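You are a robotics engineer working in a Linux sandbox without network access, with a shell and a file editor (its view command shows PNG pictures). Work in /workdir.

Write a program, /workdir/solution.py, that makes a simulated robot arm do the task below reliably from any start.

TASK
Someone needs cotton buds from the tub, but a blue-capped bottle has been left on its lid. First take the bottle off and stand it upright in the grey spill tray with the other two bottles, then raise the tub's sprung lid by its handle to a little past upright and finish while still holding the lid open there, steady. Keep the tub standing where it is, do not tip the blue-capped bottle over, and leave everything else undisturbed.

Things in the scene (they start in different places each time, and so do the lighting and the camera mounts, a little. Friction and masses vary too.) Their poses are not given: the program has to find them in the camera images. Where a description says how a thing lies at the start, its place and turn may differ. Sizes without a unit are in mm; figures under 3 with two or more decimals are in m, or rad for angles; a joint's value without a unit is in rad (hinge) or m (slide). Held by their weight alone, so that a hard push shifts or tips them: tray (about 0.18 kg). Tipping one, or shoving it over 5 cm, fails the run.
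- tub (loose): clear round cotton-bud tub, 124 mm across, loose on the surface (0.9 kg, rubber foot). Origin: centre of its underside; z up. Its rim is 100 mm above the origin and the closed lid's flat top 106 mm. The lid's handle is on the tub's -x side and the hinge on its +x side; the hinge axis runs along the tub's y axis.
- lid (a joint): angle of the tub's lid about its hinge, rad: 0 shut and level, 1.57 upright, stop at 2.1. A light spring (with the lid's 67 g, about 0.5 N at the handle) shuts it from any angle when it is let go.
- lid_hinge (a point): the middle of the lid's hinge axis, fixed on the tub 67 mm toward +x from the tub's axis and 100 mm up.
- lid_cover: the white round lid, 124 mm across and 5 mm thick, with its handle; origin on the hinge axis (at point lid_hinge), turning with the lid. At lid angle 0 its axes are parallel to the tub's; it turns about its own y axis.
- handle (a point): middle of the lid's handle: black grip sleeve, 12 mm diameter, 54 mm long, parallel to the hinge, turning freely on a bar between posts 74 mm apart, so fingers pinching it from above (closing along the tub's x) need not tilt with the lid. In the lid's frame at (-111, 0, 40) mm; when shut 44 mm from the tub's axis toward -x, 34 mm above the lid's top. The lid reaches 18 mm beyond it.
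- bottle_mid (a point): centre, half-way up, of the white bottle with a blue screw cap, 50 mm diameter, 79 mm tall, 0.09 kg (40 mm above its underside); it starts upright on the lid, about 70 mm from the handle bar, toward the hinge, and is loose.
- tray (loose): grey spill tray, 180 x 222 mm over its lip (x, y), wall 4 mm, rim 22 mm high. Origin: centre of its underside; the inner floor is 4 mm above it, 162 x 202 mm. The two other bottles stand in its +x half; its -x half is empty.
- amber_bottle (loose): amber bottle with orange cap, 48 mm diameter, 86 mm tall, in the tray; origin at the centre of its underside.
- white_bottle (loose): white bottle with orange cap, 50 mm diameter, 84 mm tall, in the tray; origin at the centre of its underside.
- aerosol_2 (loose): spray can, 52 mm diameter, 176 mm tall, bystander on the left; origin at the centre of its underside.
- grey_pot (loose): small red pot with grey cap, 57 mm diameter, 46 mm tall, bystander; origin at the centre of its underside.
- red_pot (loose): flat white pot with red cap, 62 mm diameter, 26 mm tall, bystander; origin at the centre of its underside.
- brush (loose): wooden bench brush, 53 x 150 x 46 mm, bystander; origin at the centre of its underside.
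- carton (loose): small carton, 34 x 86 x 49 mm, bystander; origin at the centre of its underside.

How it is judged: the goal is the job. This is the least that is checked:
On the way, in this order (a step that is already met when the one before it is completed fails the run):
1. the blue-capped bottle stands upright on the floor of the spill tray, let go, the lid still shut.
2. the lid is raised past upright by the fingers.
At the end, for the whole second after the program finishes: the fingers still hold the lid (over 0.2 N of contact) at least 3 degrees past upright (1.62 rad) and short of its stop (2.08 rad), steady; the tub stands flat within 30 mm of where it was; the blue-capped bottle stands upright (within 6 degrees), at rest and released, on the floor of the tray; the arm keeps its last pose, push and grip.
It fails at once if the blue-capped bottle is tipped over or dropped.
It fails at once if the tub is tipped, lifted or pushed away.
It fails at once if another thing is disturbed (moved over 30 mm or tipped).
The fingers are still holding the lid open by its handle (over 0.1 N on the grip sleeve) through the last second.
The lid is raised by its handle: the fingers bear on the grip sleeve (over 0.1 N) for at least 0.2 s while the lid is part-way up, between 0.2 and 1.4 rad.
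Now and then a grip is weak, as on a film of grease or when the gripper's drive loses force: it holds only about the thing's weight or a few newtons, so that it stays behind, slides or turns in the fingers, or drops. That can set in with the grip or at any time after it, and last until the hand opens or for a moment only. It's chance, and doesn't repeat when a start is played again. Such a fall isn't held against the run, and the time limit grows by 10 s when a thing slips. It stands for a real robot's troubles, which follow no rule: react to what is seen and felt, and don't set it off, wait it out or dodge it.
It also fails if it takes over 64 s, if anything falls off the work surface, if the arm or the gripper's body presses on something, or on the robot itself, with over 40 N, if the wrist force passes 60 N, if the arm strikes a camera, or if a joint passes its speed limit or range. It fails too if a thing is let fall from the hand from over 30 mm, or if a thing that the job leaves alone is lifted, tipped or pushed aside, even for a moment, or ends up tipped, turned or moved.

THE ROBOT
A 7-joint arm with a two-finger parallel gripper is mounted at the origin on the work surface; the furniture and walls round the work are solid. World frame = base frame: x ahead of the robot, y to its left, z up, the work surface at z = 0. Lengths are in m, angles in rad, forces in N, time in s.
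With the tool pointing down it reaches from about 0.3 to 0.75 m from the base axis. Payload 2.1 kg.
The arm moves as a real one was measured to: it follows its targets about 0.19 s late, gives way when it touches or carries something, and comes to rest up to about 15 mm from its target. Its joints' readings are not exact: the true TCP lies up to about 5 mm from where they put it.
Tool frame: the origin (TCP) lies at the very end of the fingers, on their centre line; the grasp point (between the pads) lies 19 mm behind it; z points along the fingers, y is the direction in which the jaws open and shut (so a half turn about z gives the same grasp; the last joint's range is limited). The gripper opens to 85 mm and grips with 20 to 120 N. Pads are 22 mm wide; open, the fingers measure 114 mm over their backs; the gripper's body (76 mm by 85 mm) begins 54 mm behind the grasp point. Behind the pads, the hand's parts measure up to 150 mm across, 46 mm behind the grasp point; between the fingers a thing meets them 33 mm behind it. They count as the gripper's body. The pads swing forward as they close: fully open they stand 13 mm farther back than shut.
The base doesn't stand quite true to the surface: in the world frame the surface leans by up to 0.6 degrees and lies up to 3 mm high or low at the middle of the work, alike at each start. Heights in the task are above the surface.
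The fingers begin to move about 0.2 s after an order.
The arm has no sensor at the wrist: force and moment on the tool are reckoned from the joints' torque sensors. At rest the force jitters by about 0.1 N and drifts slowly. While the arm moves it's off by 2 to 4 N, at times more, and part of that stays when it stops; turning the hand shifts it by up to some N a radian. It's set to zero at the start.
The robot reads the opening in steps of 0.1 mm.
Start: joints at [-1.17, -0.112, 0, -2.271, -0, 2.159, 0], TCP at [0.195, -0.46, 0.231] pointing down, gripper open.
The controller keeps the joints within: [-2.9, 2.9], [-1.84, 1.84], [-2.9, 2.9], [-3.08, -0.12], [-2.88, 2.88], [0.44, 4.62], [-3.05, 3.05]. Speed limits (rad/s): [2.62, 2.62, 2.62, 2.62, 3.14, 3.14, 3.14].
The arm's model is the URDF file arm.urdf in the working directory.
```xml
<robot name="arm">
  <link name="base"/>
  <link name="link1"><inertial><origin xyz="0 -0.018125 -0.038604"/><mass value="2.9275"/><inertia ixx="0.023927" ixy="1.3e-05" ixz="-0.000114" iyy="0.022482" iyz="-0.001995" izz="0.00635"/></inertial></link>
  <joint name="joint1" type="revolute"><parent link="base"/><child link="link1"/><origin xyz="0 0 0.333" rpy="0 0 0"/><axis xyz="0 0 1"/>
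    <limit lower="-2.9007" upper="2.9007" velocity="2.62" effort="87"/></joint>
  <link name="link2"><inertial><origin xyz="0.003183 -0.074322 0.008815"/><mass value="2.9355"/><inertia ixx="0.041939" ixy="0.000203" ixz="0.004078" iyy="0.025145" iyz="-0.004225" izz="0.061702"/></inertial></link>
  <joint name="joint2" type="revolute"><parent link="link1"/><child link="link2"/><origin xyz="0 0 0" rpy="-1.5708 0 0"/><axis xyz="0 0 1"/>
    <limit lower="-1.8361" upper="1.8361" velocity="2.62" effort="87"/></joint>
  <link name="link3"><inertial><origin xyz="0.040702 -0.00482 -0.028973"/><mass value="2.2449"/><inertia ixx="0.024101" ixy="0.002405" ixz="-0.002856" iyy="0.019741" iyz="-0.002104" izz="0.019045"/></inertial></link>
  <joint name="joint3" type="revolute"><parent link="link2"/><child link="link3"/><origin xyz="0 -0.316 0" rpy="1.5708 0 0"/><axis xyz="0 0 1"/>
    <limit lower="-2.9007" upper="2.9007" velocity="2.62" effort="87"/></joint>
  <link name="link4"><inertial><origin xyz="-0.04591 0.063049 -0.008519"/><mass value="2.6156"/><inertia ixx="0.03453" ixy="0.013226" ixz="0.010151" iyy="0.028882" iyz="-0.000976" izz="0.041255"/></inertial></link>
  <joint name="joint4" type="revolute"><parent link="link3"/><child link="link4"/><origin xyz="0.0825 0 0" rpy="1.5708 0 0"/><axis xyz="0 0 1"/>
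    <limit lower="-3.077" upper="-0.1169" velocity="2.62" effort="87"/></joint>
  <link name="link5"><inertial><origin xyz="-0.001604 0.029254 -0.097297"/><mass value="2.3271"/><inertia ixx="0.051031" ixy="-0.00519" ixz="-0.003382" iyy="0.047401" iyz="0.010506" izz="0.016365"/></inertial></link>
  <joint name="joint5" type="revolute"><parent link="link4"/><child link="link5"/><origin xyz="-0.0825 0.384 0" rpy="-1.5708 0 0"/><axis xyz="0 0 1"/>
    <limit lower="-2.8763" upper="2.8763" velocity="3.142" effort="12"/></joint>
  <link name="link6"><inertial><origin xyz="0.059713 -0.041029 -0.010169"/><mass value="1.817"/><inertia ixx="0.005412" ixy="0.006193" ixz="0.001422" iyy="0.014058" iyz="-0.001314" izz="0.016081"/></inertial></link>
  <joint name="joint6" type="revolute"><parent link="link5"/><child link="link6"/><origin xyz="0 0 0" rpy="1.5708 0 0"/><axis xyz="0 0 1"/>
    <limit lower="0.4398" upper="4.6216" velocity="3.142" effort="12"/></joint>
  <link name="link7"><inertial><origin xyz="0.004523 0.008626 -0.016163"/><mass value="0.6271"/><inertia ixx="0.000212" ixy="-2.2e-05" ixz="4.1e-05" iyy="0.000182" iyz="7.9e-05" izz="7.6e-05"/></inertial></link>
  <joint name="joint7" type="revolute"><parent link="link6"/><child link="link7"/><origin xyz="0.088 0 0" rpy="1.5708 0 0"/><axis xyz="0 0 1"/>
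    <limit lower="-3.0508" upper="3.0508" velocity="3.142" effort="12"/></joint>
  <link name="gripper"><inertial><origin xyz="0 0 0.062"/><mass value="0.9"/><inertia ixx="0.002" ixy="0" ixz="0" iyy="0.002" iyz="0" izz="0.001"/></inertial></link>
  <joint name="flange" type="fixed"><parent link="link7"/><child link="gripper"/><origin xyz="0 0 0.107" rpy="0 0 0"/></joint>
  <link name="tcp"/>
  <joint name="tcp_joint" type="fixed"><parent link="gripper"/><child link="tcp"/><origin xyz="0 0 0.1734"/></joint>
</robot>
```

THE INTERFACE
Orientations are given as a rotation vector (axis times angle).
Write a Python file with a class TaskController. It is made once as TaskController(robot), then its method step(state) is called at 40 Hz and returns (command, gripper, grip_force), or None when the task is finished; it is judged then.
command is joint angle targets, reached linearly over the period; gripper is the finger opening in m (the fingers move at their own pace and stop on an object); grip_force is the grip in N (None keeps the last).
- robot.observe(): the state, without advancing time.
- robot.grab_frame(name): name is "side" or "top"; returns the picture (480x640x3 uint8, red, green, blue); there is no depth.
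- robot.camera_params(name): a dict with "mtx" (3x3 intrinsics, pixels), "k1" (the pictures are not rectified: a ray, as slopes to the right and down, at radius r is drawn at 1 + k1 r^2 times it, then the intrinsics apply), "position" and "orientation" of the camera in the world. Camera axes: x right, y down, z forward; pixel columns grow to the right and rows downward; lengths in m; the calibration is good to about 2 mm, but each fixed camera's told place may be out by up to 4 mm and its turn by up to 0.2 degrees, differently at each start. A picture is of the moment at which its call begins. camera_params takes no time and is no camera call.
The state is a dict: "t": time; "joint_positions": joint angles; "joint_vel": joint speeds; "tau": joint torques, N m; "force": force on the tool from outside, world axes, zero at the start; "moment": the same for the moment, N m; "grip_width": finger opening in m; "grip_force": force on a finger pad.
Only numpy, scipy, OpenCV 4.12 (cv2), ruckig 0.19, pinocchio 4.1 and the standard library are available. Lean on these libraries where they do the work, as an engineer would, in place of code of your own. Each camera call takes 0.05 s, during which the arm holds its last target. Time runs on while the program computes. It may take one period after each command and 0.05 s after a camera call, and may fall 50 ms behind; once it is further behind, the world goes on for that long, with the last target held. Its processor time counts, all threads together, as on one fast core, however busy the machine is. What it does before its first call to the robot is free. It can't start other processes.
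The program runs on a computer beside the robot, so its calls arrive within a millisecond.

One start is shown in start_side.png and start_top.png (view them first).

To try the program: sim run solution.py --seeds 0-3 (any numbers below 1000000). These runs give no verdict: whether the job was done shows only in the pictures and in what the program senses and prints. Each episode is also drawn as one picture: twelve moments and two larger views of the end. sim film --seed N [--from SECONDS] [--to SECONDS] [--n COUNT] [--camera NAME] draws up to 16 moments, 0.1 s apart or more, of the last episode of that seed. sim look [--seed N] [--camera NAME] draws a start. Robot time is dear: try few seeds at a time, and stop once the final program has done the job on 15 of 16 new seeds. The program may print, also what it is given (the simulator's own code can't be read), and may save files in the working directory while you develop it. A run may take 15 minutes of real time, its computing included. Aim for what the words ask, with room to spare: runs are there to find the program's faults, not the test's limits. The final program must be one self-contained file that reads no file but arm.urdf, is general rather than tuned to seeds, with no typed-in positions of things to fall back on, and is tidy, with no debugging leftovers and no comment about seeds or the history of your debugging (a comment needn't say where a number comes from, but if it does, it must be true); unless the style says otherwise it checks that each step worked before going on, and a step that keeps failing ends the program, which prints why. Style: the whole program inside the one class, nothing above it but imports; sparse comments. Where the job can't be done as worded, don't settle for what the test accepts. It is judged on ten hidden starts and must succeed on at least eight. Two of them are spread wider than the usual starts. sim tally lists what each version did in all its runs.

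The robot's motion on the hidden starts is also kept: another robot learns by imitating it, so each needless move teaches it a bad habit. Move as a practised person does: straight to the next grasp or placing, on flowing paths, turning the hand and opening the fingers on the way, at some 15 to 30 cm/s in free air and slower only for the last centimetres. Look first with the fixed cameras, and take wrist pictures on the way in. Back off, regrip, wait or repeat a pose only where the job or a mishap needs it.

View /workdir/start_side.png

View /workdir/start_top.png

```bash
cd /workdir; ls -la; sim --help; nproc; python3 -V
```

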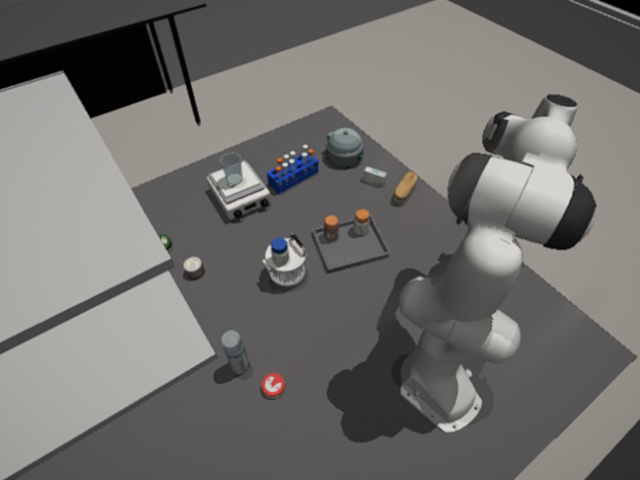

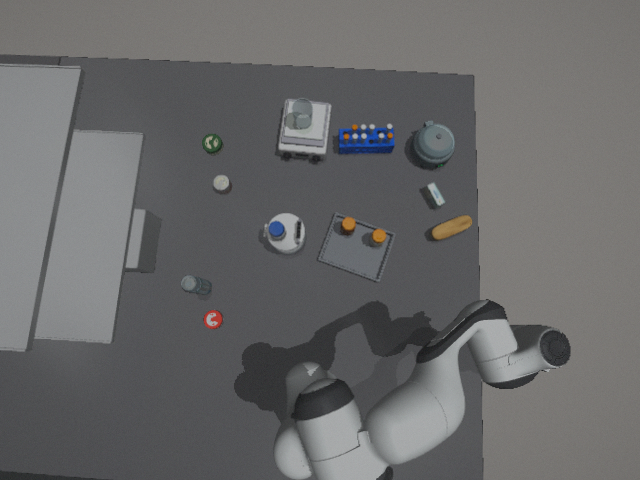

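```text
total 812
drwxr-xr-x  3 agent agent   4096 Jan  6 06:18 .
drwxr-xr-x 23 root  root    4096 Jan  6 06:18 ..
-rw-r--r--  1 agent agent   3548 Jan  1  1970 arm.urdf
drwxr-xr-x  2 agent agent   4096 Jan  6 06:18 pics
-rw-r--r--  1 agent agent 382974 Jan  1  1970 start_side.png
-rw-r--r--  1 agent agent 428517 Jan  1  1970 start_top.png
usage: sim [-h] {run,look,film,tally} ...

positional arguments:
  {run,look,film,tally}

options:
  -h, --help            show this help message and exit
4
Python 3.13.15
```

```bash
cd /workdir; for c in run look film tally; do sim $c --help; done; ls pics; sim look --seed 1; ls pics; python3 -c "import matplotlib"
```

```bash
cd /workdir; mkdir -p dev; python3 -c "
import cv2
a=cv2.imread('start_top.png')[180:300,250:410];b=cv2.imread('start_side.png')[190:310,245:405]
import numpy as np
cv2.imwrite('dev/z.png',np.vstack([cv2.resize(x,None,fx=6,fy=6,interpolation=cv2.INTER_CUBIC) for x in (a,b)]))"
```

View /workdir/dev/z.png

```text
usage: sim run [-h] [--seeds SEEDS] [--film] program

positional arguments:
  program

options:
  -h, --help     show this help message and exit
  --seeds SEEDS
  --film
usage: sim look [-h] [--seed SEED] [--camera CAMERA]

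options:
  -h, --help       show this help message and exit
  --seed SEED
  --camera CAMERA
usage: sim film [-h] [--seed SEED] [--from START] [--to STOP] [--n N]
                [--camera CAMERA]

options:
  -h, --help       show this help message and exit
  --seed SEED
  --from START
  --to STOP
  --n N
  --camera CAMERA
usage: sim tally [-h] [program]

positional arguments:
  program

options:
  -h, --help  show this help message and exit
picture: /workdir/pics/look_1.png
look_1.png
Traceback (most recent call last):
  File "<string>", line 1, in <module>
    import matplotlib
ModuleNotFoundError: No module named 'matplotlib'
```

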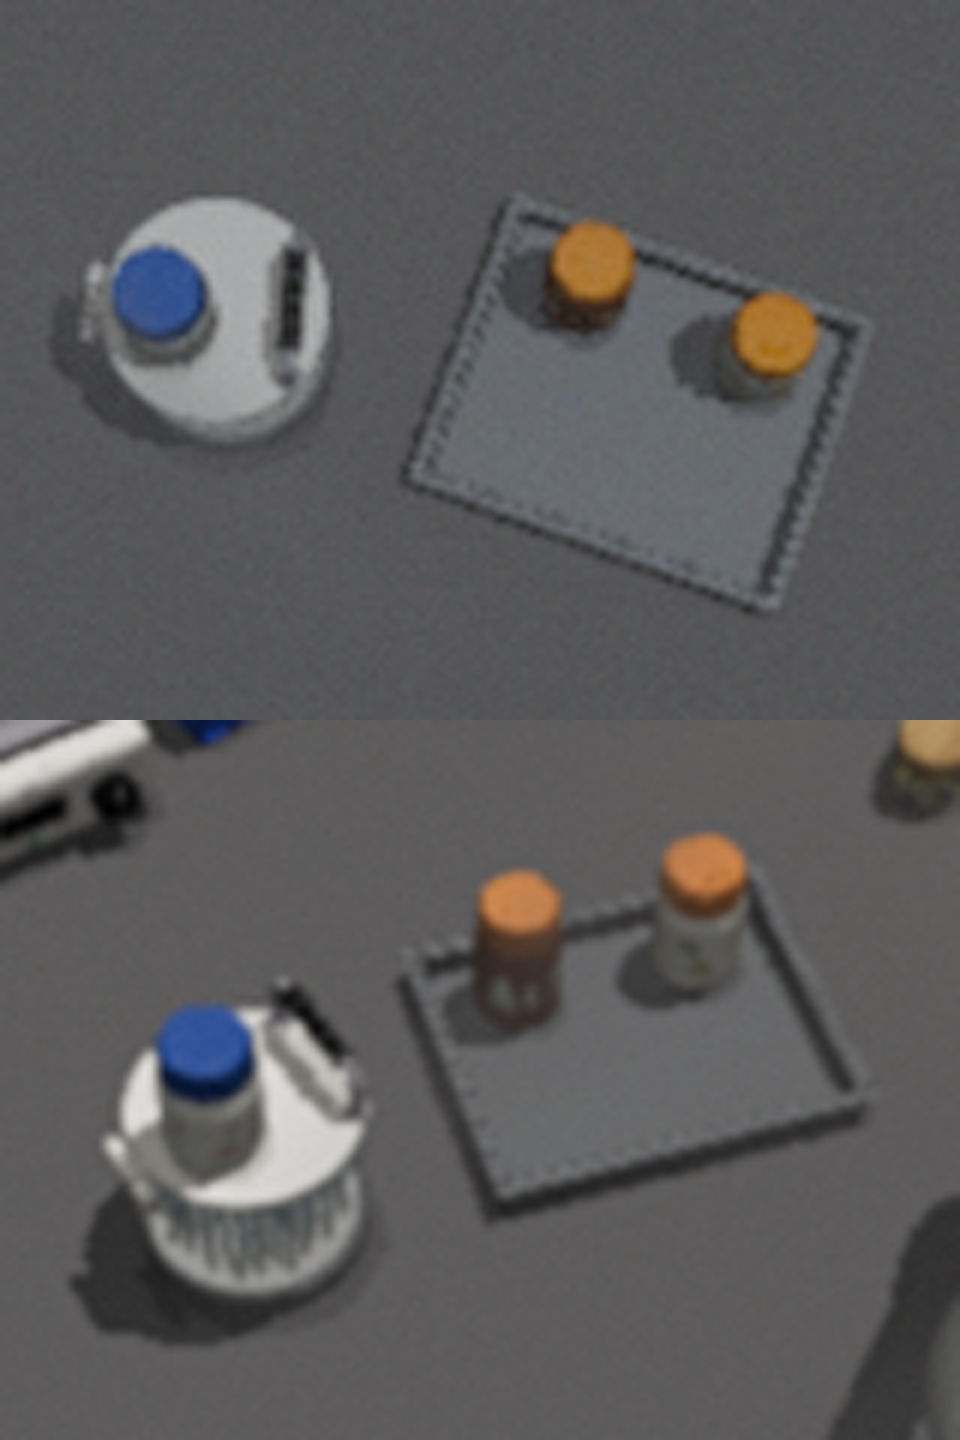

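```bash
cd /workdir; cat > dev/capture.py <<'E'
import numpy as np, pickle, time, os
class TaskController:
    def __init__(s, robot):
        s.r=robot
    def step(s, st):
        d={n:([s.r.grab_frame(n) for _ in range(2)], s.r.camera_params(n)) for n in ('top','side')}
        d['state']=st
        k=len([f for f in os.listdir('/workdir/dev') if f.startswith('cap_')])
        name='/workdir/dev/cap_%d.pkl'%time.time_ns()
        pickle.dump(d,open(name,'wb'))
        print(name, d['top'][1], d['side'][1], st)
        return None
E
time sim run dev/capture.py --seeds 0-11 | cut -c1-1500 | head -60; ls dev pics
```

```text
seed 0: ran (1.5 s)
  peaks (forces smoothed over 0.04 s; joint_speed as a share of its limit): {'wrist_N': 0.07, 'joint_speed': 0.0}
  printed:
    /workdir/dev/cap_1799216389761697320.pkl {'mtx': array([[410.11691207,   0.        , 321.07520349],
           [  0.        , 410.11691207, 234.90995739],
           [  0.        ,   0.        ,   1.        ]]), 'k1': -0.025573844968788135, 'position': array([0.23519112, 0.03687537, 1.39708768]), 'orientation': array([-2.11697226,  2.12157315, -0.22727303])} {'mtx': array([[422.02911675,   0.        , 316.09409302],
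           [  0.        , 422.02911675, 236.87925244],
           [  0.        ,   0.        ,   1.        ]]), 'k1': -0.01590195542327707, 'position': array([-0.2078801 ,  0.51251954,  1.11684024]), 'orientation': array([-1.18944336,  2.40768079, -0.88789382])} {'t': 0.0, 'joint_positions': array([-1.17000588e+00, -1.11783574e-01,  1.08414418e-05, -2.27130307e+00,
            5.36734190e-08,  2.15916154e+00,  1.05196590e-05]), 'joint_vel': array([-0.00293756, -0.00132086, -0.00238036,  0.00029055,  0.00137511,
            0.00472424,  0.00012601]), 'tau': array([ 8.15265884e-02, -2.68941416e+01, -1.36938132e-02,  2.28477662e+01,
            6.59406471e-01,  2.39226560e+00,  3.25322279e-02]), 'force': array([0., 0., 0.]), 'moment': array([-0.00238163, -0.00154053, -0.00358236]), 'grip_force': 0.0, 'grip_width': 0.085375}
seed 1: ran (1.5 s)
  peaks (forces smoothed over 0.04 s; joint_speed as a share of its limit): {'wrist_N': 0.07, 'joint_speed': 0.0}
  printed:
    /workdir/dev/cap_1799216386996554029.pkl {'mtx': array([[410.11691207,   0.        , 321.07520349],
           [  0.        , 410.11691207, 234.90995739],
           [  0.        ,   0.        ,   1.        ]]), 'k1': -0.025573844968788135, 'position': array([0.23744285, 0.02540348, 1.39429962]), 'orientation': array([-2.11585002,  2.15397872, -0.20774381])} {'mtx': array([[422.02911675,   0.        , 316.09409302],
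           [  0.        , 422.02911675, 236.87925244],
           [  0.        ,   0.        ,   1.        ]]), 'k1': -0.01590195542327707, 'position': array([-0.19036932,  0.51793159,  1.13976531]), 'orientation': array([-1.18068738,  2.43941586, -0.87588774])} {'t': 0.0, 'joint_positions': array([-1.16999905e+00, -1.11777314e-01,  1.31497962e-06, -2.27130987e+00,
            1.98335217e-06,  2.15917961e+00, -2.98234779e-06]), 'joint_vel': array([-0.00251405, -0.0002453 ,  0.00314515,  0.00279602,  0.00173865,
            0.00252589,  0.00095574]), 'tau': array([ 8.22904206e-02, -2.68884580e+01, -1.09614817e-02,  2.28545319e+01,
            6.64469383e-01,  2.39444852e+00,  3.24432374e-02]), 'force': array([0., 0., 0.]), 'moment': array([ 0.0035351 , -0.00808816,  0.00239296]), 'grip_force': 0.0, 'grip_width': 0.085375}
seed 2: ran (1.5 s)
  peaks (forces smoothed over 0.04 s; joint_speed as a share of its limit): {'wrist_N': 0.07, 'joint_speed': 0.0}
  printed:
    /workdir/dev/cap_1799216387954608101.pkl {'mtx': array([[410.11691207,   0.        , 321.07520349],
           [  0.        , 410.11691207, 234.90995739],
           [  0.        ,   0.        ,   1.        ]]), 'k1': -0.025573844968788135, 'position': array([0.22194321, 0.01908235, 1.42098317]), 'orientation': array([-2.0892041 ,  2.14958574, -0.21390056])} {'mtx': array([[422.02911675,   0.        , 316.09409302],
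           [  0.        , 422.02911675, 236.87925244],
           [  0.        ,   0.        ,   1.        ]]), 'k1': -0.01590195542327707, 'position': array([-0.18583996,  0.51159834,  1.1345602 ]), 'orientation': array([-1.21265322,  2.39850086, -0.86268311])} {'t': 0.0, 'joint_positions': array([-1.16998986e+00, -1.11777080e-01,  5.70841426e-06, -2.27130371e+00,
           -5.44863195e-06,  2.15918509e+00,  1.57011720e-06]), 'joint_vel': array([ 1.76397599e-03,  9.10232883e-04,  1.75380212e-03, -1.82083483e-03,
            1.38113127e-03,  1.04813676e-03,  6.04924654e-05]), 'tau': array([ 8.14240534e-02, -2.68936749e+01, -1.94561266e-02,  2.28477042e+01,
            6.60963564e-01,  2.39265134e+00,  2.63844759e-02]), 'force': array([0., 0., 0.]), 'moment': array([ 0.0008903 ,  0.00464477, -0.00252972]), 'grip_force': 0.0, 'grip_width': 0.085375}
seed 3: ran (1.5 s)
  peaks (forces smoothed over 0.04 s; joint_speed as a share of its limit): {'wrist_N': 0.07, 'joint_speed': 0.0}
  printed:
    /workdir/dev/cap_1799216388882266047.pkl {'mtx': array([[410.11691207,   0.        , 321.07520349],
           [  0.        , 410.11691207, 234.90995739],
           [  0.        ,   0.        ,   1.        ]]), 'k1': -0.025573844968788135, 'position': array([0.23742943, 0.01848861, 1.41633792]), 'orientation': array([-2.11316625,  2.13887439, -0.20215744])} {'mtx': array([[422.02911675,   0.        , 316.09409302],
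           [  0.        , 422.02911675, 236.87925244],
           [  0.        ,   0.        ,   1.        ]]), 'k1': -0.01590195542327707, 'position': array([-0.2082311 ,  0.5082148 ,  1.13092325]), 'orientation': array([-1.29592051,  2.3690221 , -0.87806122])} {'t': 0.0, 'joint_positions': array([-1.16999648e+00, -1.11778309e-01, -1.11436624e-06, -2.27130449e+00,
            1.11771782e-05,  2.15917601e+00,  3.72413166e-06]), 'joint_vel': array([ 2.52222249e-04,  1.48182383e-03, -5.53349562e-04, -1.14651842e-03,
           -2.19993295e-05, -1.43463498e-03, -3.17188618e-04]), 'tau': array([ 8.71944264e-02, -2.68912478e+01, -1.64887623e-02,  2.28425136e+01,
            6.60815800e-01,  2.39595027e+00,  3.36294368e-02]), 'force': array([0., 0., 0.]), 'moment': array([-0.00235277, -0.00327077, -0.00500157]), 'grip_force': 0.0, 'grip_width': 0.085375}
seed 4: ran (1.5 s)
  peaks (forces smoothed over 0.04 s; joint_speed as a share of its limit): {'wrist_N': 0.07, 'joint_speed': 0.0}
  printed:
    /workdir/dev/cap_1799216415965225237.pkl {'mtx': array([[410.11691207,   0.        , 321.07520349],
           [  0.        , 410.11691207, 234.90995739],
           [  0.        ,   0.        ,   1.        ]]), 'k1': -0.025573844968788135, 'position': array([0.23922451, 0.02387722, 1.39178674]), 'orientation': array([-2.04021051,  2.19346067, -0.22984157])} {'mtx': array([[422.02911675,   0.        , 316.09409302],
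           [  0.        , 422.02911675, 236.87925244],
           [  0.        ,   0.        ,   1.        ]]), 'k1': -0.01590195542327707, 'position': array([-0.20126012,  0.51989517,  1.14024594]), 'orientation': array([-1.24271338,  2.38948139, -0.90345102])} {'t': 0.0, 'joint_positions': array([-1.16999744e+00, -1.11777026e-01,  3.77945119e-06, -2.27129901e+00,
            3.40829960e-06,  2.15917555e+00, -1.10995646e-05]), 'joint_vel': array([-0.00087877, -0.00140751, -0.00131141,  0.00097359,  0.00108876,
           -0.00025261, -0.0003247 ]), 'tau': array([ 8.34637252e-02, -2.68982747e+01, -1.85657477e-02,  2.28487465e+01,
            6.58230243e-01,  2.40013373e+00,  2.50076156e-02]), 'force': array([0., 0., 0.]), 'moment': array([ 0.00929001, -0.00667247,  0.00997641]), 'grip_force': 0.0, 'grip_width': 0.085375}
seed 5: ran (1.5 s)
  peaks (forces smoothed over 0.04 s; joint_speed as a share of its limit): {'wrist_N': 0.07, 'joint_speed': 0.0}
  printed:
    /workdir/dev/cap_1799216418065889544.pkl {'mtx': array([[410.11691207,   0.        , 321.07520349],
           [  0.        , 410.11691207, 234.90995739],
dev:
cap_1799216386996554029.pkl
cap_1799216387954608101.pkl
cap_1799216388882266047.pkl
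cap_1799216389761697320.pkl
cap_1799216415965225237.pkl
cap_1799216418065889544.pkl
cap_1799216420695611996.pkl
cap_1799216425552454416.pkl
cap_1799216440301066323.pkl
cap_1799216441553398994.pkl
cap_1799216442101494336.pkl
capture.py
z.png

pics:
look_1.png

real	1m17.827s
user	0m0.067s
sys	0m0.048s
```

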